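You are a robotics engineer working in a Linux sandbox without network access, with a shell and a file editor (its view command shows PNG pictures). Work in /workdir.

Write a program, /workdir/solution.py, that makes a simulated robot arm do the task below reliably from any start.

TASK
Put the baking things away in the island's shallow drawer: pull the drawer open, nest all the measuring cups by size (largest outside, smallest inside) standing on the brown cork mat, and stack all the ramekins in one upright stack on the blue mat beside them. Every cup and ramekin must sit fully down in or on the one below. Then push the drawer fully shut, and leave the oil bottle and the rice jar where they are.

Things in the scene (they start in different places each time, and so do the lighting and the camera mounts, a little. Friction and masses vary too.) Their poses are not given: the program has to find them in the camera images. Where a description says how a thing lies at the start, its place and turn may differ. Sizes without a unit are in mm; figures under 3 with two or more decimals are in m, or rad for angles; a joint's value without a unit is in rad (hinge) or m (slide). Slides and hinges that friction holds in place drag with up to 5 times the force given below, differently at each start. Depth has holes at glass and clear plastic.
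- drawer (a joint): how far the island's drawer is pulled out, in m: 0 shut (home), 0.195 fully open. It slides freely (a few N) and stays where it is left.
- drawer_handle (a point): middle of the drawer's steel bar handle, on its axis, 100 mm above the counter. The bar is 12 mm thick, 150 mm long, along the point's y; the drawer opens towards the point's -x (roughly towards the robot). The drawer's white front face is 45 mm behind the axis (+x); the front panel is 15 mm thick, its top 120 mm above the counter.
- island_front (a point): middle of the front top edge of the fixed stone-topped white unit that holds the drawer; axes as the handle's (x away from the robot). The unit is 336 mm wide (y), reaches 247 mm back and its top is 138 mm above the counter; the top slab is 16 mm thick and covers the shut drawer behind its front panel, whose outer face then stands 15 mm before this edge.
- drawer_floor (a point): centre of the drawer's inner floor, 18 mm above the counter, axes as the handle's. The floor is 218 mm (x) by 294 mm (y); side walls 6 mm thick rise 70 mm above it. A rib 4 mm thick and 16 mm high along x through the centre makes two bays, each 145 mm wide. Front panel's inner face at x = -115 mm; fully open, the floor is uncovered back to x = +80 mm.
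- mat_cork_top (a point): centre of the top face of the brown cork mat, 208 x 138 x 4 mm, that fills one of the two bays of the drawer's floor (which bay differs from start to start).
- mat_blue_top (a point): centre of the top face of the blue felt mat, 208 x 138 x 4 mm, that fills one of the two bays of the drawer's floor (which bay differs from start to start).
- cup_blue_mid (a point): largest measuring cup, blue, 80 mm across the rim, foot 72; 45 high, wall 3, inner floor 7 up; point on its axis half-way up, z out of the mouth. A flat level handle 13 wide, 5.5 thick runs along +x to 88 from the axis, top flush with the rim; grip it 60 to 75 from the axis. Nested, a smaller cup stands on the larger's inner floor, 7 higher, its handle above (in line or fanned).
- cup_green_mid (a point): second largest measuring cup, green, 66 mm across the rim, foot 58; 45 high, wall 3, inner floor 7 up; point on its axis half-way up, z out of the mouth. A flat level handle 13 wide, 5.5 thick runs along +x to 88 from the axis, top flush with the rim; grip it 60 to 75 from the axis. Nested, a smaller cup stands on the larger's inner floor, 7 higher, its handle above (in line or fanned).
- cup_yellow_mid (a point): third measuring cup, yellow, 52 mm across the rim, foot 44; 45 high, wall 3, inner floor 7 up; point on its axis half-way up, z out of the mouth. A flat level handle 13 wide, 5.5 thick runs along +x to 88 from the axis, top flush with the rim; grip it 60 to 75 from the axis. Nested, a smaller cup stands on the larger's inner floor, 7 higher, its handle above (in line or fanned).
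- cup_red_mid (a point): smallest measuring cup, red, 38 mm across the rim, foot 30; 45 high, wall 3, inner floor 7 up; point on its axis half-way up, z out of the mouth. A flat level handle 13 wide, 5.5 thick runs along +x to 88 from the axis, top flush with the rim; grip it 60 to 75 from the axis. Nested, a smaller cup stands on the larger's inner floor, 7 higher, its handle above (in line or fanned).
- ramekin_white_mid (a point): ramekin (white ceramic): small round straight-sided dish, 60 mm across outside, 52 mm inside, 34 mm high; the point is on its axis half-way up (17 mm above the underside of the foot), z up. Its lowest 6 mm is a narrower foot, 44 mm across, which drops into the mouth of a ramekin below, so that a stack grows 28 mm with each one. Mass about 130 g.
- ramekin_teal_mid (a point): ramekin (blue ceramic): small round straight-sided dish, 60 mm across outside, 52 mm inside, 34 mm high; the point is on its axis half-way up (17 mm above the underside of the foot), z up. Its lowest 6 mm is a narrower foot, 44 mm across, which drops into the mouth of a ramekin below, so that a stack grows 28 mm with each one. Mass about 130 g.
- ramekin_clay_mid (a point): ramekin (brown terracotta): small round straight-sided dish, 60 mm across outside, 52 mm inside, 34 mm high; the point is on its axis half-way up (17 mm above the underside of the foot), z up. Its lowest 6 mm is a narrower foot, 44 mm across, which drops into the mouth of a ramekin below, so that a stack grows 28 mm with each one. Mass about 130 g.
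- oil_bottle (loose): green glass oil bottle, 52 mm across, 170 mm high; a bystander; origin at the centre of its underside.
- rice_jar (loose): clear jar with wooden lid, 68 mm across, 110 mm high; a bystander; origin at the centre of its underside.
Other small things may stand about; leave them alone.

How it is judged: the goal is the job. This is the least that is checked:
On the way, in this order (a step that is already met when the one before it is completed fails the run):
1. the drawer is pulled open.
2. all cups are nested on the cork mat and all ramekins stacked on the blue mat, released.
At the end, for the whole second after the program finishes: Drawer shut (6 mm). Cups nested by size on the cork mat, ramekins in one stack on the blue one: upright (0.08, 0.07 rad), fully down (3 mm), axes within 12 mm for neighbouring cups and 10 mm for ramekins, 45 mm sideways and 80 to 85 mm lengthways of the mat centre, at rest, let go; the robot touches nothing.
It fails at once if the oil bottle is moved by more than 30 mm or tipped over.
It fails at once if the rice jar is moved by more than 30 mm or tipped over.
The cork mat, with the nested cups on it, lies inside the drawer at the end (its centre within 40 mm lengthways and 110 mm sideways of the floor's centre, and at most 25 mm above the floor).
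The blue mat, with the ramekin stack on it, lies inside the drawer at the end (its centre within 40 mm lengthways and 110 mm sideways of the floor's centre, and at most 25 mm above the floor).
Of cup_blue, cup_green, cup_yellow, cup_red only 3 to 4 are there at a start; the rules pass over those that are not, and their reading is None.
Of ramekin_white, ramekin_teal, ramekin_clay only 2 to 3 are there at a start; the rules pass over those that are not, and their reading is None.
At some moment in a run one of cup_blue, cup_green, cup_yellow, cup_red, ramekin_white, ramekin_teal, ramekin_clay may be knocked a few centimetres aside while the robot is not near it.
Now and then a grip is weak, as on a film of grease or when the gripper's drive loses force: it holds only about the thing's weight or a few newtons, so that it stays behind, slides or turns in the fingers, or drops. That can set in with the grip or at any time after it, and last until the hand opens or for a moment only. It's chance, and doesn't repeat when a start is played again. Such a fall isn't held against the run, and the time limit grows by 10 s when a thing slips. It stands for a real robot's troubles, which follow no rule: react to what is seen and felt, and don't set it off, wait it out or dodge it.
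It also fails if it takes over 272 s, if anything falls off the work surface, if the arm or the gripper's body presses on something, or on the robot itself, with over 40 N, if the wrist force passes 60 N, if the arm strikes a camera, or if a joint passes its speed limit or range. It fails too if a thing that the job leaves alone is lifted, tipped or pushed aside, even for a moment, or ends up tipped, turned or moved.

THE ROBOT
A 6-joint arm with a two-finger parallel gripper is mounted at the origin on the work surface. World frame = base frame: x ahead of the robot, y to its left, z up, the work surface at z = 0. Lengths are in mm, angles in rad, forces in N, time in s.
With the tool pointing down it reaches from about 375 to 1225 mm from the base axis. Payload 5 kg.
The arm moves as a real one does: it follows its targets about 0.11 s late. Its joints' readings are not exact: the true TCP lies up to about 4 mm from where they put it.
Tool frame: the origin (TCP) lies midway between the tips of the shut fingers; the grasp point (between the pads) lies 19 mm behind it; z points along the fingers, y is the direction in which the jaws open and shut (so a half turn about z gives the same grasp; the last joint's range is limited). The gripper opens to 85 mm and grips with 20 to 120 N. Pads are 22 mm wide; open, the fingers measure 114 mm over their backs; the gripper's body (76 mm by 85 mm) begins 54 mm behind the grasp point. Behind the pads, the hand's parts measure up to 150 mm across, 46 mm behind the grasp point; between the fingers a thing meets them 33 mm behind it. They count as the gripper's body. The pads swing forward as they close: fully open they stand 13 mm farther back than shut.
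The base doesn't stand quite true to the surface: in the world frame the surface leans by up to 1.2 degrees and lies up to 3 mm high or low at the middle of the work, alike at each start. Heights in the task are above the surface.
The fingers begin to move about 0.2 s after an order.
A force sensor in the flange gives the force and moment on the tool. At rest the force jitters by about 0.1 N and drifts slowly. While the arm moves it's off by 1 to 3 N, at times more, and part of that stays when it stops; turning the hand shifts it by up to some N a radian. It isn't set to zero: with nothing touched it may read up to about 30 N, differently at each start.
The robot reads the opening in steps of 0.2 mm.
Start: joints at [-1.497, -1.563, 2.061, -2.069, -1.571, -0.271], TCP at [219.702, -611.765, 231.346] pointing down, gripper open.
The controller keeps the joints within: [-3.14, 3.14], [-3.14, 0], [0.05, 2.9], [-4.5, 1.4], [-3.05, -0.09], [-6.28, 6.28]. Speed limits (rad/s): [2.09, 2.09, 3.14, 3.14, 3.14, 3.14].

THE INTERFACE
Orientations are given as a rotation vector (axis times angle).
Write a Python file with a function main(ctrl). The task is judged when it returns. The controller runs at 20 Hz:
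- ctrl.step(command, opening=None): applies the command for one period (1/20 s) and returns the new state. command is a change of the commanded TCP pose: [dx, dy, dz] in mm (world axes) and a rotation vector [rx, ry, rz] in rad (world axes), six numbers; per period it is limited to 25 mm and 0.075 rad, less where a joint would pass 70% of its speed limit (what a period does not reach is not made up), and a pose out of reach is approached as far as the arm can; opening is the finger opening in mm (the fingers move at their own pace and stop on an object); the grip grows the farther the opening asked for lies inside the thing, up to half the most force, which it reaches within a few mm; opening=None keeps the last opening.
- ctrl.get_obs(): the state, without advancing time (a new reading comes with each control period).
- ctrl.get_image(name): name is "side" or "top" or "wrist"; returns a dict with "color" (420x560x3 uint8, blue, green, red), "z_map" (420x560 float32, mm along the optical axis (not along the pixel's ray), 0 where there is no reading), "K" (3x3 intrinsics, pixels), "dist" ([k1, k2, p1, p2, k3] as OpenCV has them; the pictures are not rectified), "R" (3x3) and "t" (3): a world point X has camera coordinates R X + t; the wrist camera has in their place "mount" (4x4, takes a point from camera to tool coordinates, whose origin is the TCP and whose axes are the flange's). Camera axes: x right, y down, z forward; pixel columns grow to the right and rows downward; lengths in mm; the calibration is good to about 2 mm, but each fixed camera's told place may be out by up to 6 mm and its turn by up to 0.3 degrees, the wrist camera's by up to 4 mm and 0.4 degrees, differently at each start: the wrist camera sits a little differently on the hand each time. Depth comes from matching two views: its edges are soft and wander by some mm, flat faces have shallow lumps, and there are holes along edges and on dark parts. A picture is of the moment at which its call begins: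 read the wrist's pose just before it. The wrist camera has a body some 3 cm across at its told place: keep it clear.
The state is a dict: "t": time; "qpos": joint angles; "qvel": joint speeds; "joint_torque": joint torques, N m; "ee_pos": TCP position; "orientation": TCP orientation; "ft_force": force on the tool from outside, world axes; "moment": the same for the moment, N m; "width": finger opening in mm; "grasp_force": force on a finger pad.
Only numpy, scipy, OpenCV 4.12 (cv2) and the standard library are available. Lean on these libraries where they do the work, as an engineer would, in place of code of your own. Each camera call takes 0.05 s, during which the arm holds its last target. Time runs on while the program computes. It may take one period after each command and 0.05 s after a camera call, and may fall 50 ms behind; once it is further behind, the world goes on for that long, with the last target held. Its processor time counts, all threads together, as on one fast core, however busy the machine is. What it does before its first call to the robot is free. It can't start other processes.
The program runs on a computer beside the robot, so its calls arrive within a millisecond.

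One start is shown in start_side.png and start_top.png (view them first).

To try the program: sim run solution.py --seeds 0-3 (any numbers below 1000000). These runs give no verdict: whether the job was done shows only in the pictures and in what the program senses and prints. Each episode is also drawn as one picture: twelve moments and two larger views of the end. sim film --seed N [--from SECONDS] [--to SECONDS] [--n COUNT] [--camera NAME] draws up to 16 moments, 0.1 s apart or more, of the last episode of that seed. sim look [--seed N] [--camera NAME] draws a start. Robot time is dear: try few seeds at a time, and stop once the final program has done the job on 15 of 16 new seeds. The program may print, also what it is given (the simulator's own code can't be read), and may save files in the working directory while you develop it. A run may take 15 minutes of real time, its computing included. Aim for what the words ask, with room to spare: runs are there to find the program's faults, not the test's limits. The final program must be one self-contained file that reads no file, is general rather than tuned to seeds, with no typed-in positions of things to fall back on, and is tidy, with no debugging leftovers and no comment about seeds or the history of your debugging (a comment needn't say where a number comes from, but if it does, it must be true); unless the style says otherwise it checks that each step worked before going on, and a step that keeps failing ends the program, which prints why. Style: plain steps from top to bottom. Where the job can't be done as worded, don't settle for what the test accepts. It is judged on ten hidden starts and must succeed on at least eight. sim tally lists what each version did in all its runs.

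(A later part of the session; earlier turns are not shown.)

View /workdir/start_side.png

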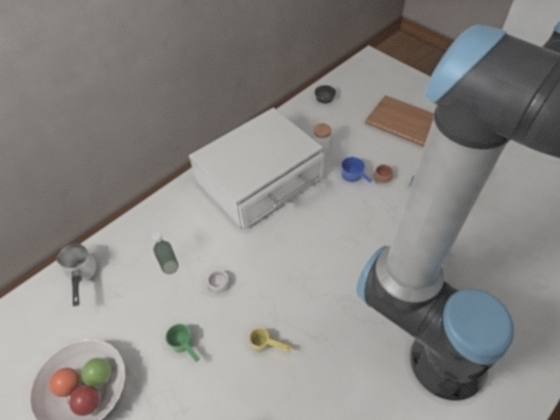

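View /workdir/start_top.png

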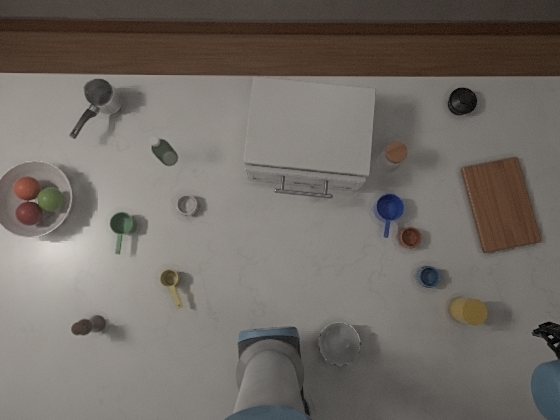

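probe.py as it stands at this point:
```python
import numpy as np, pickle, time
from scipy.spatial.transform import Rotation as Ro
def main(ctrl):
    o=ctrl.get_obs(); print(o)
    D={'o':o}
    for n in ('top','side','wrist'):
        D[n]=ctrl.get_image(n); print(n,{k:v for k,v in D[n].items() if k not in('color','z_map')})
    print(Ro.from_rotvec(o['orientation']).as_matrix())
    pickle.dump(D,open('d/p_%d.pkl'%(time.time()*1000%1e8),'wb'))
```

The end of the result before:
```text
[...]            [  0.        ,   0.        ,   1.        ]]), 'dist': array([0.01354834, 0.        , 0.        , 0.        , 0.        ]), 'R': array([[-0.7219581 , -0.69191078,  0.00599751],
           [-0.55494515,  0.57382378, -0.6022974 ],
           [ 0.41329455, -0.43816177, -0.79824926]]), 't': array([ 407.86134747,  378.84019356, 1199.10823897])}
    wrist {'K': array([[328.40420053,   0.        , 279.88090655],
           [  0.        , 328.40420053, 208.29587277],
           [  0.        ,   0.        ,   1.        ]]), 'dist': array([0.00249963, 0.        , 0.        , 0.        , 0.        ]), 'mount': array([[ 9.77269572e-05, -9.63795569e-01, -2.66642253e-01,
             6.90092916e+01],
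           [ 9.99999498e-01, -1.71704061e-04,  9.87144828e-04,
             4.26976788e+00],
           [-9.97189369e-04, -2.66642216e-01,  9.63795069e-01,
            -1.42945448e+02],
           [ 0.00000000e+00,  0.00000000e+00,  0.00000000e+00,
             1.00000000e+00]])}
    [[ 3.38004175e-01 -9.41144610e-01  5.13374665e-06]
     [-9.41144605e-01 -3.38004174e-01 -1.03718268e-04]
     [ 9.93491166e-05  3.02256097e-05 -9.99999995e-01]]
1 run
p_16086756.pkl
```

```bash
cd /workdir; cat > u.py <<'E'
import numpy as np, cv2, pickle
from scipy.spatial.transform import Rotation as Ro
def cloud(im,R=None,t=None):
    h,w=im['z_map'].shape
    uv=np.stack(np.meshgrid(np.arange(w),np.arange(h)),-1).reshape(-1,1,2).astype(np.float32)
    n=cv2.undistortPoints(uv,im['K'],im['dist']).reshape(h,w,2)
    P=np.dstack([n,np.ones((h,w))])*im['z_map'][...,None]
    if R is None: R=im['R'];t=im['t']
    return (P-t)@R
def wcloud(im,o):
    Rt=Ro.from_rotvec(o['orientation']).as_matrix(); M=im['mount']
    Rc=Rt@M[:3,:3]; c=Rt@M[:3,3]+o['ee_pos']
    return cloud(im,Rc.T,-Rc.T@c)
def cm(z,lo,hi,valid):
    v=cv2.applyColorMap(np.clip((z-lo)/(hi-lo)*255,0,255).astype(np.uint8),cv2.COLORMAP_TURBO); v[~valid]=0; return v
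E
python3 -c "
from u import *
import glob
D=pickle.load(open(glob.glob('d/p_*')[0],'rb'))
rows=[]
for n in ('top','side','wrist'):
    im=D[n];P=cloud(im) if n!='wrist' else wcloud(im,D['o'])
    rows.append(np.hstack([im['color'],cm(P[...,2],-20,60,im['z_map']>0),cm(P[...,2],-20,200,im['z_map']>0)]))
    if n=='top':
        for u,v in [(265,232),(191,296),(104,246),(395,289),(162,155),(372,148),(470,325)]: print(P[v,u])
    if n=='wrist': print(im['z_map'][im['z_map']>0].min())
cv2.imwrite('m.png',np.vstack(rows))"
```

View /workdir/m.png

```text
[532.3432797   35.65199129  80.72035562]
[362.65921072 251.13504637   5.77987277]
[512.90541611 510.8982305   -7.73048413]
[ 371.06451105 -335.31890681    3.26116897]
[ 357.38759328   12.81431896 1248.7441123 ]
[ 764.11131463 -270.75556957   99.70198287]
[ 273.13570431 -503.60987114   85.50560832]
54.89544
```

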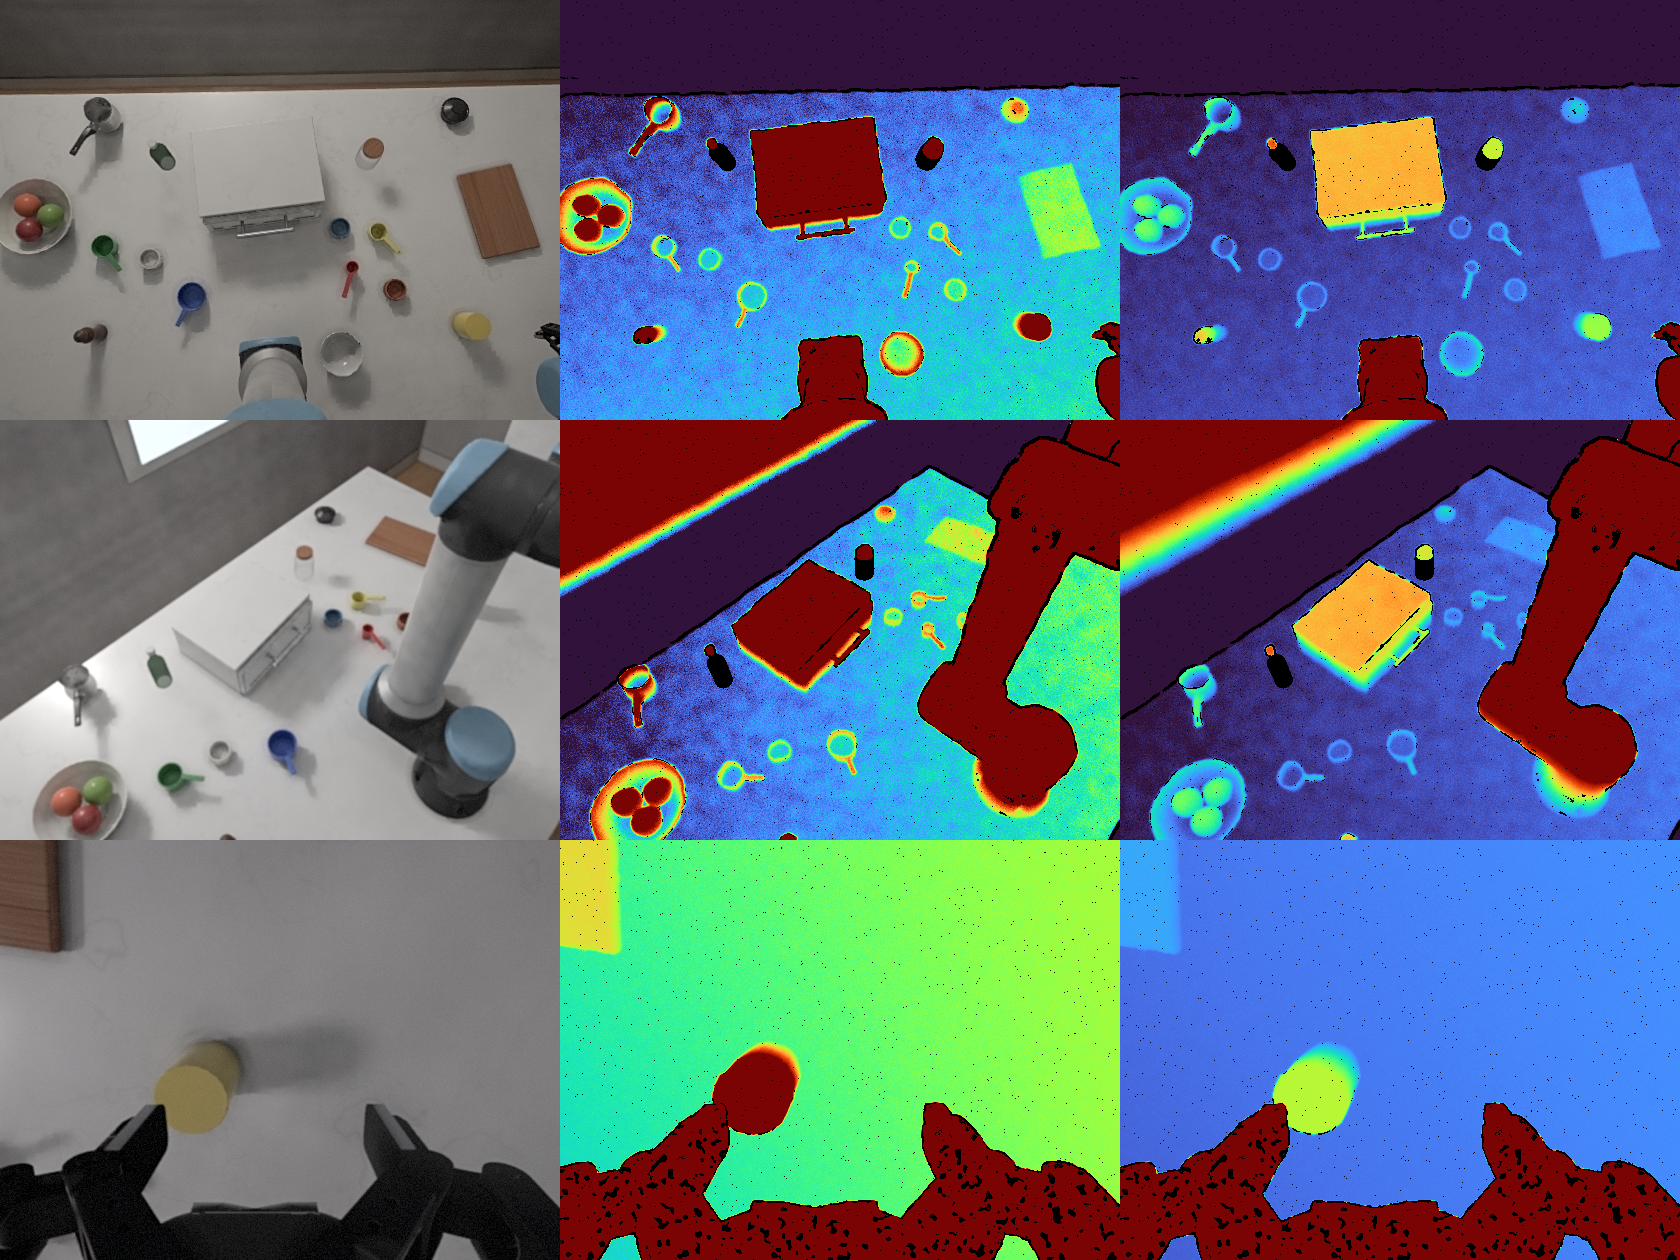

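```bash
cd /workdir; rm d/p_*; cat > probe.py <<'E'
import numpy as np, pickle, time, os
def main(ctrl):
    D={'o':ctrl.get_obs()}
    for n in ('top','wrist'): D[n]=ctrl.get_image(n)
    pickle.dump(D,open('d/p_%d.pkl'%(int(D['top']['color'].sum())%100000),'wb'))
E
sim run probe.py --seeds 0-13 | grep -c ran; ls d
python3 -c "
from u import *
import glob
I=[pickle.load(open(f,'rb'))['top']['color'][60:400] for f in sorted(glob.glob('d/p_*'))]
I+= [I[0]*0]*(15-len(I))
cv2.imwrite('m.png',np.vstack([np.hstack(I[i:i+3]) for i in range(0,15,3)]))"
```

View /workdir/m.png

```text
14
p_11998.pkl
p_12555.pkl
p_13947.pkl
p_18192.pkl
p_20592.pkl
p_22487.pkl
p_25613.pkl
p_25647.pkl
p_39969.pkl
p_41569.pkl
p_4439.pkl
p_54489.pkl
p_63992.pkl
p_80910.pkl
```

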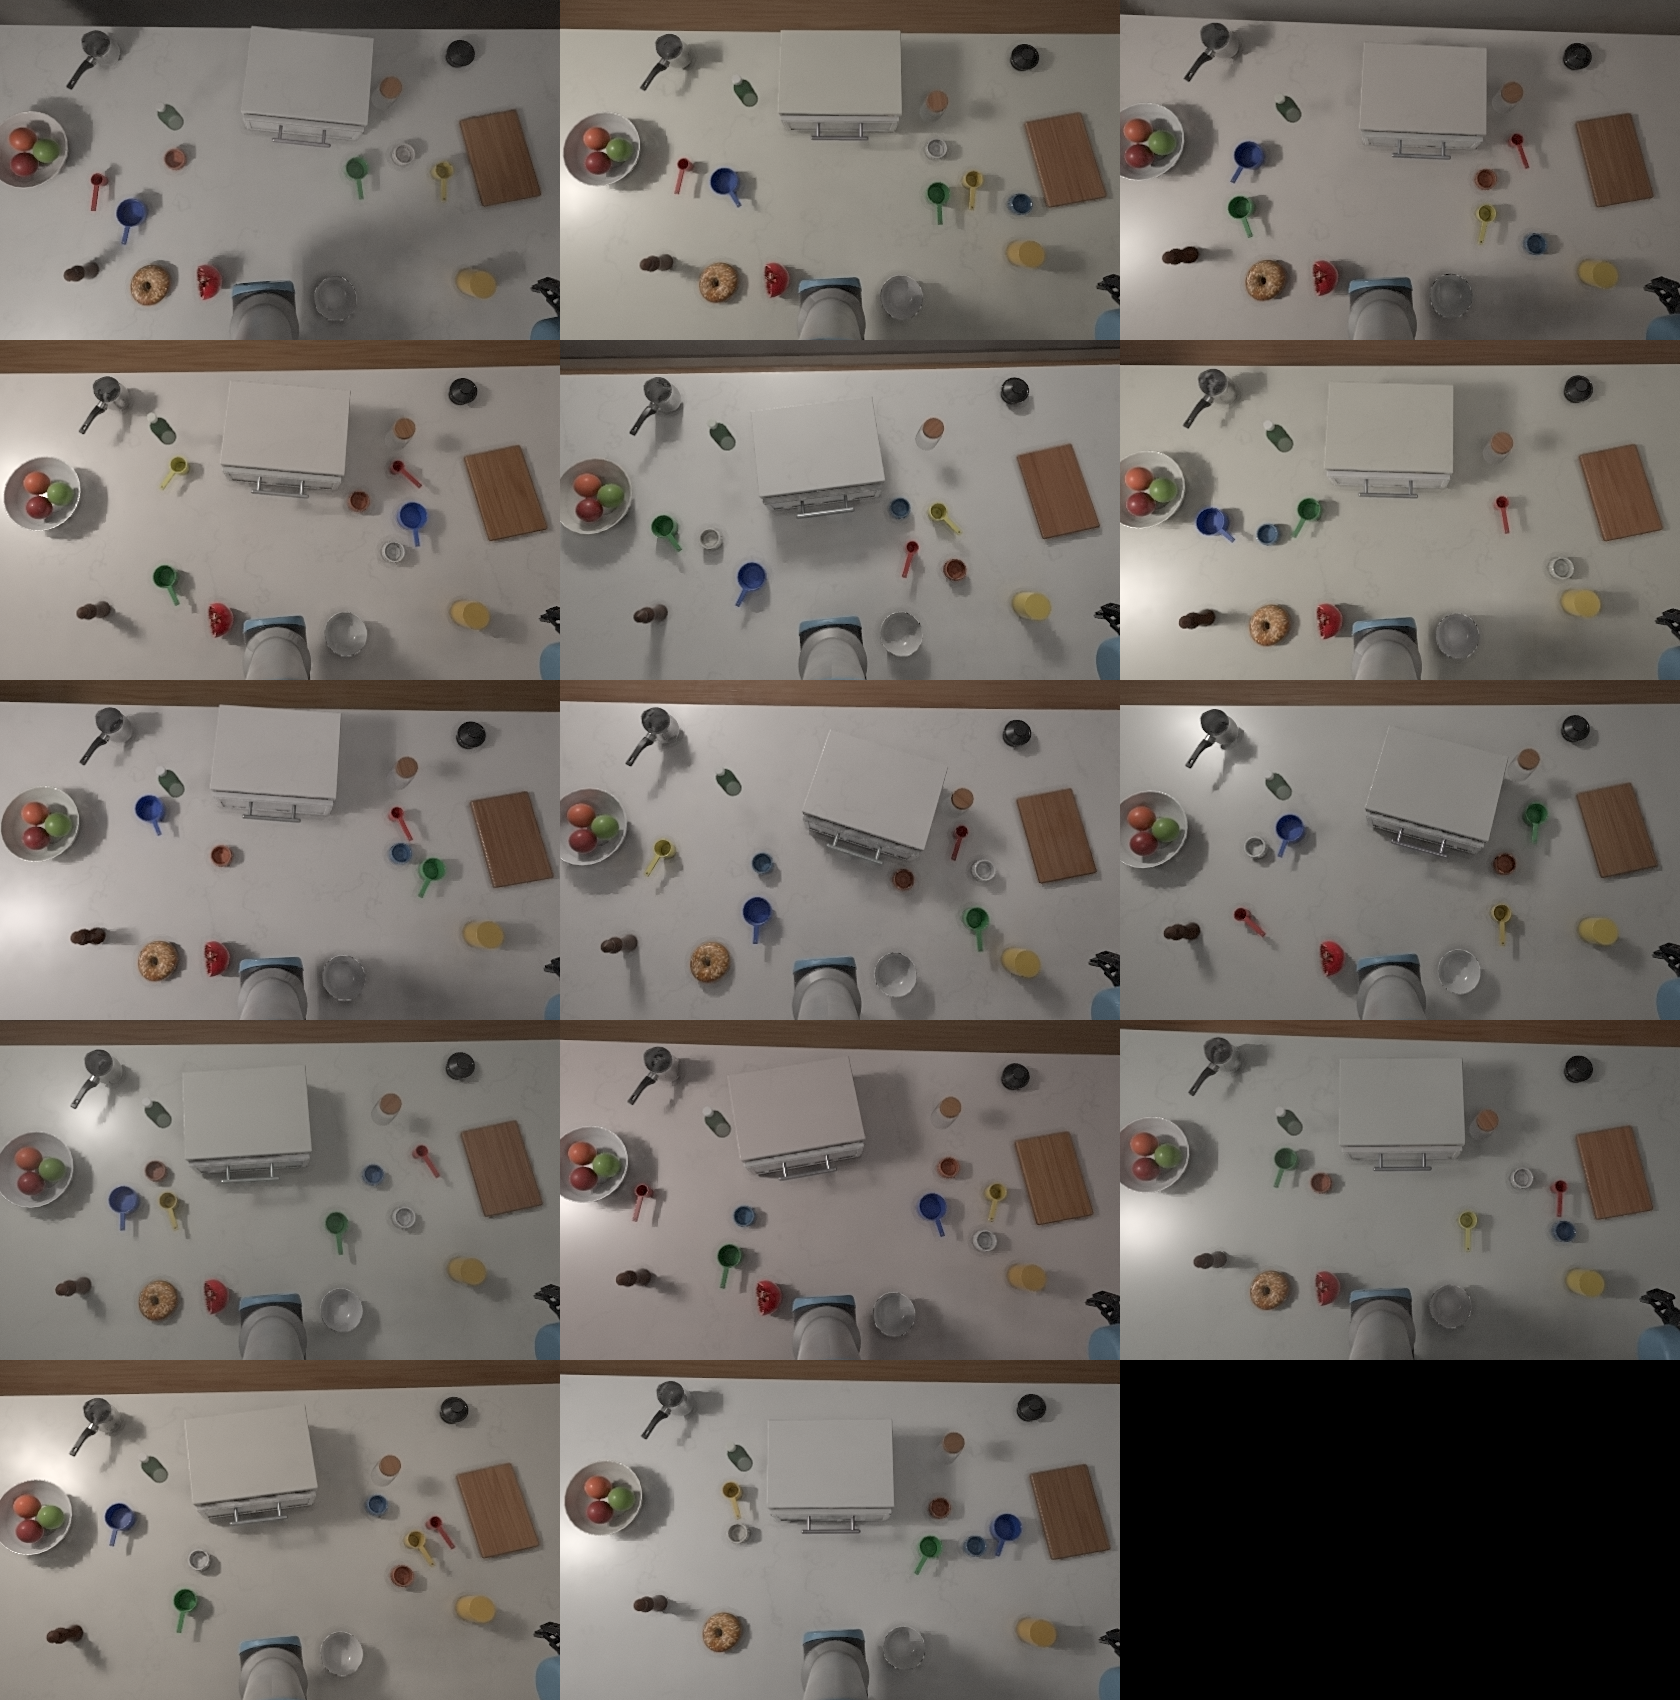

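```bash
cd /workdir; cat > t1.py <<'E'
from u import *
import glob,time
from scipy import ndimage as ni
def plane(P):
    s=P[(np.abs(P[:,2])<30)][::7]
    k=np.ones(len(s),bool)
    for tol in (15,8,5,4,4):
        c=np.linalg.lstsq(np.c_[s[k,:2],np.ones(k.sum())],s[k,2],rcond=None)[0]
        k=np.abs(s[:,:2]@c[:2]+c[2]-s[:,2])<tol
    return c
rows=[]
for f in sorted(glob.glob('d/p_*')):
    D=pickle.load(open(f,'rb')); im=D['top']; P=cloud(im); v=im['z_map']>0
    c=plane(P[v]); H=P[...,2]-P[...,:2]@c[:2]-c[2]
    W=wcloud(D['wrist'],D['o']); cw=plane(W[D['wrist']['z_map']>0])
    print(f,np.degrees(c[:2]).round(2),(c@[550,0,1]).round(1),np.degrees(cw[:2]).round(2),(cw@[220,-610,1]).round(1),(c@[220,-610,1]).round(1), D['wrist']['mount'][:3,3].round(1))
    rows.append(cv2.resize(cm(H,-10,60,v)[180:350,40:520],None,fx=2,fy=2,interpolation=cv2.INTER_NEAREST))
cv2.imwrite('m.png',np.vstack([np.hstack(rows[i:i+2]) for i in range(0,6,2)]))
E
python3 t1.py
```

View /workdir/m.png

```text
d/p_11998.pkl [-0.72 -1.02] 1.1 [-0.84 -0.85] 15.5 16.0 [  69.     4.3 -142.9]
d/p_12555.pkl [-0.87 -0.77] -7.0 [-0.88 -0.88] 10.0 6.2 [  69.     4.3 -142.9]
d/p_13947.pkl [-0.78 -0.76] -0.1 [-1.13 -1.01] 15.0 12.5 [  69.     4.3 -142.9]
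d/p_18192.pkl [-0.94 -0.82] 0.1 [-1.24 -1.06] 13.2 14.3 [  69.     4.3 -142.9]
d/p_20592.pkl [-0.85 -0.48] -6.0 [-0.86 -0.89] 13.8 3.9 [  69.     4.3 -142.9]
d/p_22487.pkl [-0.8  -0.69] -2.2 [-0.64 -0.83] 14.0 9.7 [  69.     4.3 -142.9]
d/p_25613.pkl [-0.56 -0.83] -2.7 [-1.05 -0.82] 14.8 9.4 [  69.     4.3 -142.9]
d/p_25647.pkl [-0.62 -0.58] -6.4 [-0.76 -0.89] 15.5 3.4 [  69.     4.3 -142.9]
d/p_39969.pkl [-0.78 -0.74] -2.0 [-0.94 -1.03] 12.1 10.4 [  69.     4.3 -142.9]
d/p_41569.pkl [-0.55 -0.75] 1.8 [-1.02 -1.28] 14.8 13.0 [  69.     4.3 -142.9]
d/p_4439.pkl [-0.6  -0.75] 0.7 [-1.08 -1.07] 13.1 12.1 [  69.     4.3 -142.9]
d/p_54489.pkl [-0.84 -0.56] -4.3 [-0.73 -0.94] 11.1 6.5 [  69.     4.3 -142.9]
d/p_63992.pkl [-0.71 -0.8 ] -1.9 [-0.9  -1.26] 14.5 10.8 [  69.     4.3 -142.9]
d/p_80910.pkl [-0.79 -0.96] 0.2 [-0.79 -0.85] 14.9 15.0 [  69.     4.3 -142.9]
```

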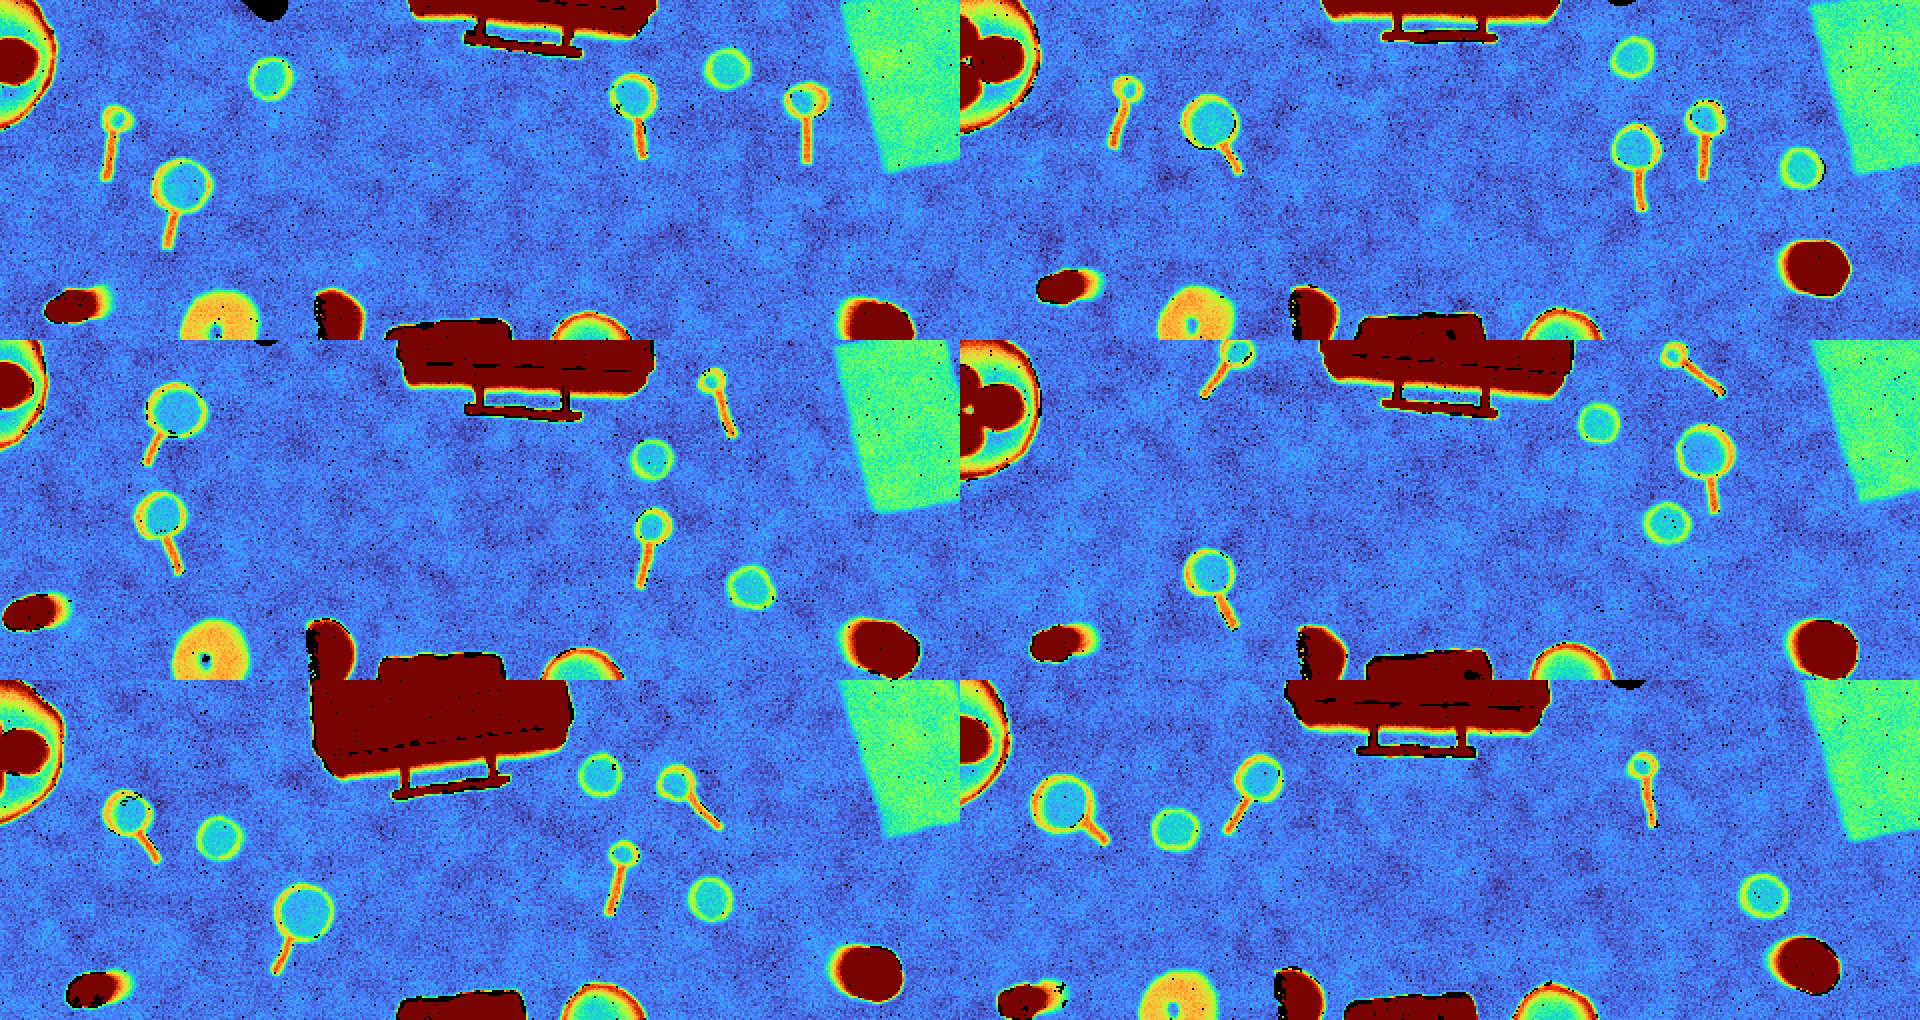

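```bash
cd /workdir; cat > t2.py <<'E'
exec(open('t1.py').read().split('rows=[]')[0])
out=[]
for f in sorted(glob.glob('d/p_*')):
    D=pickle.load(open(f,'rb')); im=D['top']; P=cloud(im); v=im['z_map']>0
    c=plane(P[v]); H=P[...,2]-P[...,:2]@c[:2]-c[2]
    tab=np.median(im['color'][v&(np.abs(H)<4)],0)
    col=np.clip(im['color']*(tab.mean()/tab),0,255).astype(np.uint8)
    hsv=cv2.cvtColor(col,cv2.COLOR_BGR2HSV)
    m=(v&(H>14)).astype(np.uint8); m=cv2.morphologyEx(m,cv2.MORPH_CLOSE,np.ones((3,3)))
    L,n=ni.label(m)
    for i in range(1,n+1):
        k=(L==i)&v
        if k.sum()<40 or np.percentile(H[k],95)>60: continue
        r=cv2.minAreaRect(P[k][:,:2].astype(np.float32))
        if max(r[1])>160: continue
        mc=np.median(col[ni.binary_fill_holes(k)],0).astype(np.uint8); h=cv2.cvtColor(mc[None,None],cv2.COLOR_BGR2HSV)[0,0]
        out.append((*h,round(h[2]/tab.mean(),2),*np.round(sorted(r[1])),round(np.percentile(H[k],95)),*np.round(r[0]),f[4:-4],*tab))
for o in sorted(out): print(*o)
E
python3 t2.py
```

```text
0 0 32 0.26 87.0 88.0 49 924.0 -565.0 4439 116.0 119.0 128.0
0 0 38 0.31 84.0 91.0 50 921.0 -563.0 41569 119.0 124.0 127.0
0 0 102 0.78 63.0 66.0 29 493.0 -438.0 25647 128.0 131.0 135.0
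0 10 25 0.21 84.0 91.0 52 914.0 -566.0 54489 116.0 121.0 122.0
0 10 26 0.21 84.0 90.0 49 917.0 -568.0 13947 120.0 127.0 133.0
0 58 101 0.83 52.0 113.0 46 509.0 554.0 4439 116.0 119.0 128.0
0 96 98 0.79 48.0 106.0 45 622.0 -434.0 41569 119.0 124.0 127.0
0 105 100 0.77 44.0 109.0 46 487.0 493.0 11998 126.0 131.0 135.0
0 106 94 0.81 39.0 111.0 46 347.0 401.0 39969 113.0 117.0 120.0
0 110 88 0.62 48.0 111.0 45 651.0 -380.0 18192 136.0 143.0 150.0
0 110 95 0.7 47.0 113.0 46 536.0 -480.0 63992 127.0 136.0 142.0
0 118 108 0.76 46.0 107.0 44 536.0 -310.0 22487 134.0 143.0 148.0
0 124 84 0.7 44.0 109.0 44 513.0 -495.0 54489 116.0 121.0 122.0
0 131 82 0.65 46.0 105.0 44 611.0 -376.0 13947 120.0 127.0 133.0
1 118 104 0.76 44.0 108.0 46 405.0 -196.0 20592 133.0 137.0 141.0
1 131 107 0.75 46.0 105.0 43 635.0 -354.0 25613 139.0 142.0 148.0
2 120 64 0.49 43.0 113.0 44 573.0 -361.0 25647 128.0 131.0 135.0
6 56 86 0.7 60.0 68.0 30 604.0 357.0 41569 119.0 124.0 127.0
6 81 79 0.66 59.0 63.0 27 542.0 206.0 54489 116.0 121.0 122.0
6 81 95 0.73 62.0 64.0 30 580.0 280.0 11998 126.0 131.0 135.0
6 129 75 0.56 58.0 59.0 28 415.0 -361.0 63992 127.0 136.0 142.0
7 128 72 0.5 60.0 60.0 28 569.0 -233.0 18192 136.0 143.0 150.0
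8 100 99 0.69 59.0 63.0 28 526.0 173.0 25613 139.0 142.0 148.0
8 123 77 0.64 60.0 64.0 29 628.0 -344.0 4439 116.0 119.0 128.0
8 127 58 0.44 62.0 64.0 27 462.0 -202.0 25647 128.0 131.0 135.0
8 132 62 0.45 58.0 61.0 28 598.0 -288.0 80910 135.0 138.0 142.0
8 136 71 0.56 58.0 61.0 28 527.0 -282.0 13947 120.0 127.0 133.0
8 137 56 0.48 59.0 72.0 28 497.0 -321.0 39969 113.0 117.0 120.0
9 131 68 0.5 62.0 63.0 29 371.0 -331.0 20592 133.0 137.0 141.0
10 7 106 0.81 58.0 68.0 28 605.0 -381.0 11998 126.0 131.0 135.0
13 96 112 0.94 105.0 107.0 40 234.0 337.0 54489 116.0 121.0 122.0
13 98 122 0.89 100.0 108.0 40 230.0 339.0 12555 129.0 139.0 143.0
14 97 123 0.94 103.0 109.0 39 230.0 330.0 11998 126.0 131.0 135.0
14 98 133 0.94 107.0 107.0 40 236.0 337.0 22487 134.0 143.0 148.0
14 101 109 0.88 102.0 110.0 40 239.0 339.0 41569 119.0 124.0 127.0
14 102 112 0.88 102.0 107.0 40 234.0 333.0 13947 120.0 127.0 133.0
15 6 87 0.67 13.0 82.0 21 1286.0 44.0 11998 126.0 131.0 135.0
15 98 127 0.89 103.0 104.0 41 230.0 333.0 25613 139.0 142.0 148.0
15 114 114 0.87 102.0 107.0 40 234.0 341.0 25647 128.0 131.0 135.0
16 105 121 0.87 104.0 109.0 40 231.0 330.0 80910 135.0 138.0 142.0
18 12 109 0.79 57.0 66.0 29 513.0 303.0 80910 135.0 138.0 142.0
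20 98 112 0.81 54.0 115.0 45 615.0 316.0 80910 135.0 138.0 142.0
22 81 116 0.86 62.0 113.0 45 497.0 -427.0 63992 127.0 136.0 142.0
22 88 113 0.82 60.0 117.0 46 499.0 -392.0 12555 129.0 139.0 143.0
23 81 101 0.77 69.0 113.0 44 529.0 -500.0 11998 126.0 131.0 135.0
23 81 101 0.82 55.0 116.0 44 490.0 302.0 41569 119.0 124.0 127.0
23 93 101 0.87 58.0 115.0 46 325.0 -308.0 39969 113.0 117.0 120.0
25 88 107 0.88 59.0 119.0 45 531.0 -468.0 4439 116.0 119.0 128.0
26 83 105 0.88 49.0 115.0 44 411.0 -227.0 54489 116.0 121.0 122.0
26 98 107 0.81 56.0 119.0 44 519.0 495.0 25647 128.0 131.0 135.0
27 81 107 0.78 58.0 117.0 43 521.0 -320.0 20592 133.0 137.0 141.0
27 91 109 0.86 51.0 117.0 45 403.0 -269.0 13947 120.0 127.0 133.0
28 81 120 0.84 56.0 110.0 46 657.0 315.0 18192 136.0 143.0 150.0
30 3 97 0.71 119.0 119.0 52 199.0 -168.0 20592 133.0 137.0 141.0
30 7 37 0.27 85.0 85.0 50 914.0 -553.0 20592 133.0 137.0 141.0
30 8 33 0.23 81.0 88.0 49 910.0 -563.0 18192 136.0 143.0 150.0
30 8 34 0.26 83.0 88.0 50 919.0 -563.0 25647 128.0 131.0 135.0
30 9 29 0.21 82.0 92.0 49 916.0 -567.0 80910 135.0 138.0 142.0
36 11 114 0.83 61.0 68.0 29 471.0 373.0 20592 133.0 137.0 141.0
60 3 85 0.61 117.0 123.0 52 202.0 -182.0 80910 135.0 138.0 142.0
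60 9 30 0.21 80.0 88.0 49 917.0 -562.0 25613 139.0 142.0 148.0
64 51 70 0.58 71.0 122.0 45 588.0 312.0 54489 116.0 121.0 122.0
64 91 67 0.47 72.0 119.0 43 339.0 317.0 18192 136.0 143.0 150.0
64 115 60 0.44 62.0 120.0 44 494.0 487.0 20592 133.0 137.0 141.0
65 71 65 0.53 64.0 126.0 44 418.0 -168.0 41569 119.0 124.0 127.0
65 91 67 0.5 70.0 120.0 44 339.0 258.0 63992 127.0 136.0 142.0
65 94 54 0.46 67.0 120.0 44 619.0 -408.0 39969 113.0 117.0 120.0
65 108 66 0.5 75.0 115.0 44 330.0 -415.0 25647 128.0 131.0 135.0
66 65 75 0.57 70.0 123.0 45 538.0 -258.0 11998 126.0 131.0 135.0
66 93 55 0.45 73.0 122.0 44 337.0 300.0 4439 116.0 119.0 128.0
66 106 65 0.51 72.0 118.0 44 411.0 402.0 13947 120.0 127.0 133.0
66 107 74 0.53 64.0 127.0 44 467.0 -239.0 80910 135.0 138.0 142.0
67 92 69 0.5 71.0 123.0 45 459.0 -281.0 12555 129.0 139.0 143.0
67 97 71 0.5 70.0 119.0 44 538.0 256.0 22487 134.0 143.0 148.0
67 111 83 0.58 70.0 124.0 45 487.0 -414.0 25613 139.0 142.0 148.0
90 2 111 0.78 60.0 70.0 30 385.0 -473.0 22487 134.0 143.0 148.0
90 3 98 0.75 120.0 121.0 52 202.0 -175.0 25647 128.0 131.0 135.0
90 5 94 0.66 118.0 121.0 52 197.0 -178.0 18192 136.0 143.0 150.0
90 9 82 0.68 120.0 120.0 52 209.0 -177.0 4439 116.0 119.0 128.0
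98 11 97 0.8 61.0 64.0 29 415.0 -443.0 4439 116.0 119.0 128.0
100 7 109 0.76 60.0 68.0 28 421.0 -324.0 18192 136.0 143.0 150.0
104 86 65 0.47 62.0 67.0 28 552.0 -185.0 20592 133.0 137.0 141.0
104 94 68 0.52 61.0 64.0 28 507.0 207.0 25647 128.0 131.0 135.0
105 5 102 0.83 122.0 123.0 53 205.0 -176.0 41569 119.0 124.0 127.0
105 6 83 0.58 120.0 122.0 52 203.0 -181.0 25613 139.0 142.0 148.0
106 100 64 0.46 63.0 64.0 30 490.0 -386.0 80910 135.0 138.0 142.0
106 106 58 0.46 62.0 68.0 29 349.0 -420.0 13947 120.0 127.0 133.0
107 77 93 0.66 60.0 68.0 28 484.0 354.0 22487 134.0 143.0 148.0
107 85 69 0.57 59.0 60.0 28 473.0 252.0 4439 116.0 119.0 128.0
107 105 78 0.55 57.0 65.0 29 546.0 -344.0 25613 139.0 142.0 148.0
107 112 57 0.42 60.0 61.0 30 458.0 -522.0 12555 129.0 139.0 143.0
108 72 81 0.66 60.0 63.0 29 587.0 -280.0 41569 119.0 124.0 127.0
108 95 78 0.58 58.0 67.0 29 629.0 -305.0 63992 127.0 136.0 142.0
110 7 110 0.89 63.0 64.0 29 460.0 -364.0 41569 119.0 124.0 127.0
110 11 72 0.57 116.0 120.0 51 203.0 -180.0 13947 120.0 127.0 133.0
110 93 55 0.46 62.0 70.0 30 419.0 -506.0 54489 116.0 121.0 122.0
112 134 97 0.68 83.0 132.0 41 648.0 378.0 25613 139.0 142.0 148.0
112 159 69 0.5 85.0 131.0 42 533.0 -465.0 80910 135.0 138.0 142.0
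113 10 105 0.78 116.0 123.0 53 210.0 -177.0 63992 127.0 136.0 142.0
113 104 86 0.65 81.0 123.0 45 353.0 223.0 25647 128.0 131.0 135.0
113 136 77 0.56 75.0 130.0 42 502.0 319.0 12555 129.0 139.0 143.0
113 144 85 0.62 85.0 128.0 44 341.0 249.0 20592 133.0 137.0 141.0
113 167 93 0.65 85.0 129.0 43 504.0 -378.0 18192 136.0 143.0 150.0
114 82 93 0.75 86.0 124.0 44 501.0 455.0 41569 119.0 124.0 127.0
114 121 80 0.61 84.0 122.0 43 406.0 410.0 11998 126.0 131.0 135.0
114 122 90 0.64 84.0 133.0 43 516.0 496.0 22487 134.0 143.0 148.0
114 126 75 0.64 88.0 125.0 42 590.0 297.0 39969 113.0 117.0 120.0
114 135 68 0.54 87.0 118.0 43 565.0 422.0 13947 120.0 127.0 133.0
114 154 73 0.6 87.0 126.0 42 488.0 -289.0 4439 116.0 119.0 128.0
115 103 79 0.59 87.0 121.0 43 591.0 454.0 63992 127.0 136.0 142.0
120 2 105 0.9 58.0 65.0 29 555.0 400.0 39969 113.0 117.0 120.0
120 3 76 0.58 122.0 122.0 51 198.0 -180.0 11998 126.0 131.0 135.0
120 3 102 0.87 117.0 119.0 53 200.0 -175.0 39969 113.0 117.0 120.0
120 5 113 0.84 60.0 68.0 28 477.0 222.0 63992 127.0 136.0 142.0
120 7 104 0.76 59.0 67.0 29 619.0 -289.0 12555 129.0 139.0 143.0
120 8 34 0.29 81.0 87.0 49 911.0 -562.0 39969 113.0 117.0 120.0
120 8 91 0.64 121.0 121.0 54 207.0 -175.0 22487 134.0 143.0 148.0
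130 9 84 0.61 119.0 123.0 52 199.0 -176.0 12555 129.0 139.0 143.0
150 3 75 0.63 122.0 123.0 52 201.0 -177.0 54489 116.0 121.0 122.0
150 6 41 0.3 79.0 93.0 51 922.0 -561.0 63992 127.0 136.0 142.0
150 7 38 0.27 83.0 89.0 50 920.0 -565.0 22487 134.0 143.0 148.0
150 8 99 0.83 60.0 61.0 29 570.0 -388.0 54489 116.0 121.0 122.0
150 9 28 0.2 85.0 86.0 48 911.0 -564.0 12555 129.0 139.0 143.0
150 9 30 0.23 87.0 87.0 49 915.0 -564.0 11998 126.0 131.0 135.0
178 80 118 0.86 49.0 108.0 46 529.0 461.0 12555 129.0 139.0 143.0
```

```bash
cd /workdir; cat > survey.py <<'E'
import numpy as np, cv2, pickle
from scipy import ndimage as ni
from scipy.spatial.transform import Rotation as Ro
exec(open('u.py').read())
exec(open('t1.py').read().split('rows=[]')[0].split('from scipy import ndimage as ni')[1])
def main(ctrl):
    o=ctrl.get_obs(); im=ctrl.get_image('top'); P=cloud(im); v=im['z_map']>0
    c=plane(P[v]); n=np.array([-c[0],-c[1],1]); n/=np.linalg.norm(n)
    Rs=Ro.align_vectors([n],[[0,0,1]])[0]; org=np.array([0,0,c[2]])
    S=(P-org)@Rs.as_matrix(); H=S[...,2]
    m=cv2.morphologyEx((v&(H>14)).astype(np.uint8),cv2.MORPH_CLOSE,np.ones((3,3))); L,N=ni.label(m); T=[]
    for i in range(1,N+1):
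        k=(L==i)&v
        if k.sum()<40 or np.percentile(H[k],95)>48: continue
        r=cv2.minAreaRect(S[k][:,:2].astype(np.float32))
        if max(r[1])<140 and 35<min(r[1])<95 and r[0][0]<800: T.append(r[0])
    L,N=ni.label(v&(abs(H-138)<8)); k=L==np.argmax(np.bincount(L.ravel())[1:])+1
    (cx,cy),wh,a=cv2.minAreaRect(S[k][:,:2].astype(np.float32)); a=np.radians((a+45)%90-45); print(cx,cy,wh,a)
    st={'p':o['ee_pos'].copy(),'R':Ro.from_rotvec(o['orientation'])}; log=[]; tr=[]
    def go(p,yaw,w=None,sp=350,settle=6):
        pw=Rs.apply(p)+org; Rw=Rs*Ro.from_euler('z',yaw)*Ro.from_euler('x',np.pi)
        d=pw-st['p']; r=(Rw*st['R'].inv()).as_rotvec()
        n=int(max(np.linalg.norm(d)/sp,np.linalg.norm(r)/1.2,.2)*20*1.57)+1
        s=np.diff(.5-.5*np.cos(np.linspace(0,np.pi,n+1)))
        for x in list(s)+[0]*settle:
            o=ctrl.step(np.r_[d*x,r*x],w); tr.append(o)
        st['p']=pw; st['R']=Rw
        print('go',np.round(p),round(o['t'],2),(o['ee_pos']-pw).round(2),(Ro.from_rotvec(o['orientation'])*Rw.inv()).magnitude().round(4),o['qpos'].round(2),o['ft_force'].round(1),o['width'],round(o['grasp_force'],1))
    def snap(tag):
        o=ctrl.get_obs(); log.append((tag,o,ctrl.get_image('wrist')))
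    T.sort(key=lambda t:np.arctan2(t[1],t[0]))
    for t in T:
        y=np.arctan2(t[1],t[0]); u=np.array([np.cos(y),np.sin(y)])
        go([*(t-u*20),190],y); snap('hi')
        go([*(t-u*40),90],y); snap('lo')
        go([*(t-u*40),190],y,settle=0)
    u=np.array([np.cos(a),np.sin(a)]); h=np.array([cx,cy])-u*(123.5+60)
    go([*h,220],a); snap('handle0')
    go([*h,220],a+np.pi/2,36); snap('handle90')
    go([*h,140],a+np.pi/2,36); snap('handle90lo')
    go([*h,88],a+np.pi/2,36,sp=80); snap('at')
    go([*h,88],a+np.pi/2,0,settle=15); snap('grip')
    go([*(h-u*185),88],a+np.pi/2,0,sp=100); snap('pulled')
    go([*(h-u*185),88],a+np.pi/2,36,settle=12)
    go([*(h-u*185),200],a+np.pi/2,36)
    go([*(h-u*30),230],a,85); snap('open')
    log.append(('top',ctrl.get_obs(),ctrl.get_image('top')))
    pickle.dump((Rs.as_matrix(),org,log,tr),open('d/survey.pkl','wb'))
E
sim run survey.py --seeds 1
```

```text
seed 1: stopped at 1.85 s: the program stopped with an error, or used up its computing time (1.85 s)
  peaks (forces smoothed over 0.04 s; joint_speed as a share of its limit): {'wrist_N': 1.05, 'joint_speed': 0.22}
  printed:
    Traceback (most recent call last):
      File "/workdir/survey.py", line 34, in main
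        go([*(t-u*20),190],y); snap('hi')
        ~~^^^^^^^^^^^^^^^^^^^
      File "/workdir/survey.py", line 28, in go
        print('go',np.round(p),round(o['t'],2),(o['ee_pos']-pw).round(2),(Ro.from_rotvec(o['orientation'])*Rw.inv()).magnitude().round(4),o['qpos'].round(2),o['ft_force'].round(1),o['width'],round(o['grasp_force'],1))
                                                                         ^^^^^^^^^^^^^^^^^^^^^^^^^^^^^^^^^^^^^^^^^^^^^^^^^^^^^^^^^^^^^
    AttributeError: 'float' object has no attribute 'round'
    708.40478515625 54.57856750488281 (248.22308349609375, 343.1605529785156) 0.11207718703943761
seed 1 drawn, picture: /workdir/pics/film_16_1.png
1 run
```

```bash
cd /workdir; sed -i 's/(Ro.from_rotvec(o\[.orientation.\])\*Rw.inv()).magnitude().round(4)/round((Ro.from_rotvec(o["orientation"])*Rw.inv()).magnitude(),4)/' survey.py; sim run survey.py --seeds 1
```

```text
seed 1: ran (35.8 s)
  peaks (forces smoothed over 0.04 s; joint_speed as a share of its limit): {'wrist_N': 16.34, 'joint_speed': 0.41}
  printed:
    708.40478515625 54.57856750488281 (248.22308349609375, 343.1605529785156) 0.11207718703943761
    go [ 356. -318.  190.] 1.85 [0.   0.   0.01] 0.0 [-1.08 -1.84  2.38 -2.11 -1.59 -0.36] [  2.8 -10.6  -5.2] 85.47 0.0
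    go [ 341. -305.   90.] 2.7 [-0.03  0.05 -0.02] 0.0002 [-1.1  -1.73  2.52 -2.37 -1.59 -0.38] [  3.  -10.   -5.1] 85.47 0.0
    go [ 341. -305.  190.] 3.2 [  0.16  -0.81 -14.95] 0.0012 [-1.1  -1.87  2.43 -2.13 -1.59 -0.37] [  4.5 -10.1  -3.8] 85.47 0.0
    go [ 503. -309.  190.] 4.25 [-0.02  0.02 -0.03] 0.0001 [-0.84 -1.62  2.2  -2.15 -1.59 -0.29] [ 3.  -9.5 -5.9] 85.47 0.0
    go [ 486. -299.   90.] 5.1 [-0.04  0.03 -0.03] 0.0002 [-0.85 -1.51  2.33 -2.38 -1.59 -0.3 ] [ 3.4 -9.5 -5.3] 85.47 0.0
    go [ 486. -299.  190.] 5.6 [  0.27  -0.64 -14.9 ] 0.0011 [-0.85 -1.63  2.25 -2.18 -1.59 -0.3 ] [ 3.  -8.4 -3.7] 85.47 0.0
    go [ 387. -187.  190.] 6.6 [ 0.03 -0.01  0.04] 0.0001 [-0.85 -1.94  2.44 -2.07 -1.59 -0.4 ] [ 4.3 -9.2 -5.6] 85.47 0.0
    go [ 369. -178.   90.] 7.45 [-0.04  0.04 -0.01] 0.0002 [-0.87 -1.83  2.59 -2.33 -1.59 -0.42] [ 3.3 -9.4 -4.8] 85.47 0.0
    go [ 369. -178.  190.] 7.95 [  0.32  -0.73 -14.97] 0.0012 [-0.87 -1.97  2.49 -2.08 -1.59 -0.42] [ 4.8 -9.1 -2. ] 85.47 0.0
    go [ 532. -178.  190.] 9.0 [-0.03  0.01 -0.04] 0.0001 [-0.62 -1.66  2.25 -2.15 -1.59 -0.3 ] [ 2.8 -8.8 -5.1] 85.47 0.0
    go [ 513. -172.   90.] 9.85 [-0.04  0.03 -0.03] 0.0002 [-0.64 -1.56  2.38 -2.38 -1.59 -0.32] [ 3.  -8.6 -4.7] 85.47 0.0
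    go [ 513. -172.  190.] 10.35 [  0.38  -0.53 -14.92] 0.0011 [-0.64 -1.68  2.3  -2.18 -1.59 -0.31] [ 4.1 -9.5 -2.4] 85.47 0.0
    go [325. 237. 190.] 12.7 [-0.01  0.    0.01] 0.0 [ 0.19 -2.    2.48 -2.03 -1.58 -0.44] [ 1.9 -5.5 -4.6] 85.47 0.0
    go [309. 225.  90.] 13.55 [-0.05 -0.01  0.  ] 0.0002 [ 0.16 -1.89  2.63 -2.29 -1.58 -0.47] [ 2.3 -5.4 -4.7] 85.47 0.0
    go [309. 225. 190.] 14.05 [  0.59   0.04 -14.97] 0.0012 [ 0.17 -2.04  2.52 -2.04 -1.58 -0.46] [ 2.3 -6.5 -1.8] 85.47 0.0
    go [455. 360. 190.] 15.25 [-0.02 -0.01 -0.03] 0.0001 [ 0.37 -1.62  2.22 -2.15 -1.57 -0.3 ] [ 1.5 -6.1 -5.5] 85.47 0.0
    go [439. 348.  90.] 16.1 [-0.05 -0.02 -0.03] 0.0002 [ 0.36 -1.52  2.34 -2.38 -1.57 -0.31] [ 1.5 -5.9 -4.6] 85.47 0.0
    go [439. 348. 190.] 16.6 [  0.44   0.16 -14.92] 0.0011 [ 0.36 -1.64  2.26 -2.18 -1.57 -0.31] [ 1.6 -5.3 -3.4] 85.47 0.0
    go [480. 473. 190.] 17.5 [-0.03 -0.01 -0.05] 0.0001 [ 0.52 -1.47  2.06 -2.14 -1.57 -0.26] [ 1.7 -5.6 -5.7] 85.47 0.0
    go [466. 459.  90.] 18.35 [-0.05 -0.02 -0.04] 0.0002 [ 0.51 -1.38  2.18 -2.35 -1.57 -0.27] [ 1.7 -5.8 -4.7] 85.47 0.0
    go [466. 459. 190.] 18.85 [  0.35   0.24 -14.84] 0.0011 [ 0.51 -1.48  2.1  -2.18 -1.57 -0.27] [ 2.4 -4.3 -2.5] 85.47 0.0
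    go [526.  34. 220.] 21.1 [-0. -0. -0.] 0.0 [-0.26 -1.76  2.26 -2.07 -1.58 -0.37] [ 3.2 -6.8 -5.5] 85.47 0.0
    go [526.  34. 220.] 23.55 [-0.  0. -0.] 0.0001 [-0.26 -1.76  2.26 -2.07 -1.58 -1.94] [-1.6 -4.8 -5.1] 35.964000000000006 0.0
    go [526.  34. 140.] 24.3 [-0.06  0.01 -0.04] 0.0003 [-0.26 -1.66  2.35 -2.25 -1.58 -1.94] [-1.8 -5.  -4.3] 35.964000000000006 0.0
    go [526.  34.  88.] 25.7 [-0.01  0.   -0.01] 0.0 [-0.26 -1.57  2.4  -2.39 -1.58 -1.95] [-1.5 -5.2 -5.1] 35.964000000000006 0.0
    go [526.  34.  88.] 26.85 [ 0.44 -0.    0.39] 0.001 [-0.26 -1.58  2.4  -2.39 -1.58 -1.95] [-2.3 -2.6  1.6] 10.212 62.9
    go [342.  13.  88.] 30.15 [0.32 0.44 0.15] 0.0016 [-0.48 -2.01  2.69 -2.24 -1.58 -2.16] [0.8 8.5 1.9] 10.212 63.0
    go [342.  13.  88.] 31.15 [-0.  0. -0.] 0.0 [-0.48 -2.01  2.69 -2.24 -1.59 -2.16] [-1.2 -4.5 -5.5] 35.964000000000006 0.0
    go [342.  13. 200.] 32.0 [ 0.06 -0.03  0.02] 0.0003 [-0.47 -2.19  2.53 -1.91 -1.58 -2.15] [-1.8 -5.  -5.6] 35.964000000000006 0.0
    go [496.  31. 230.] 34.4 [-0.    0.   -0.01] 0.0001 [-0.28 -1.83  2.3  -2.03 -1.58 -0.39] [ 2.7 -7.3 -5.3] 85.02600000000001 0.0
seed 1 drawn, picture: /workdir/pics/film_17_1.png
1 run
```

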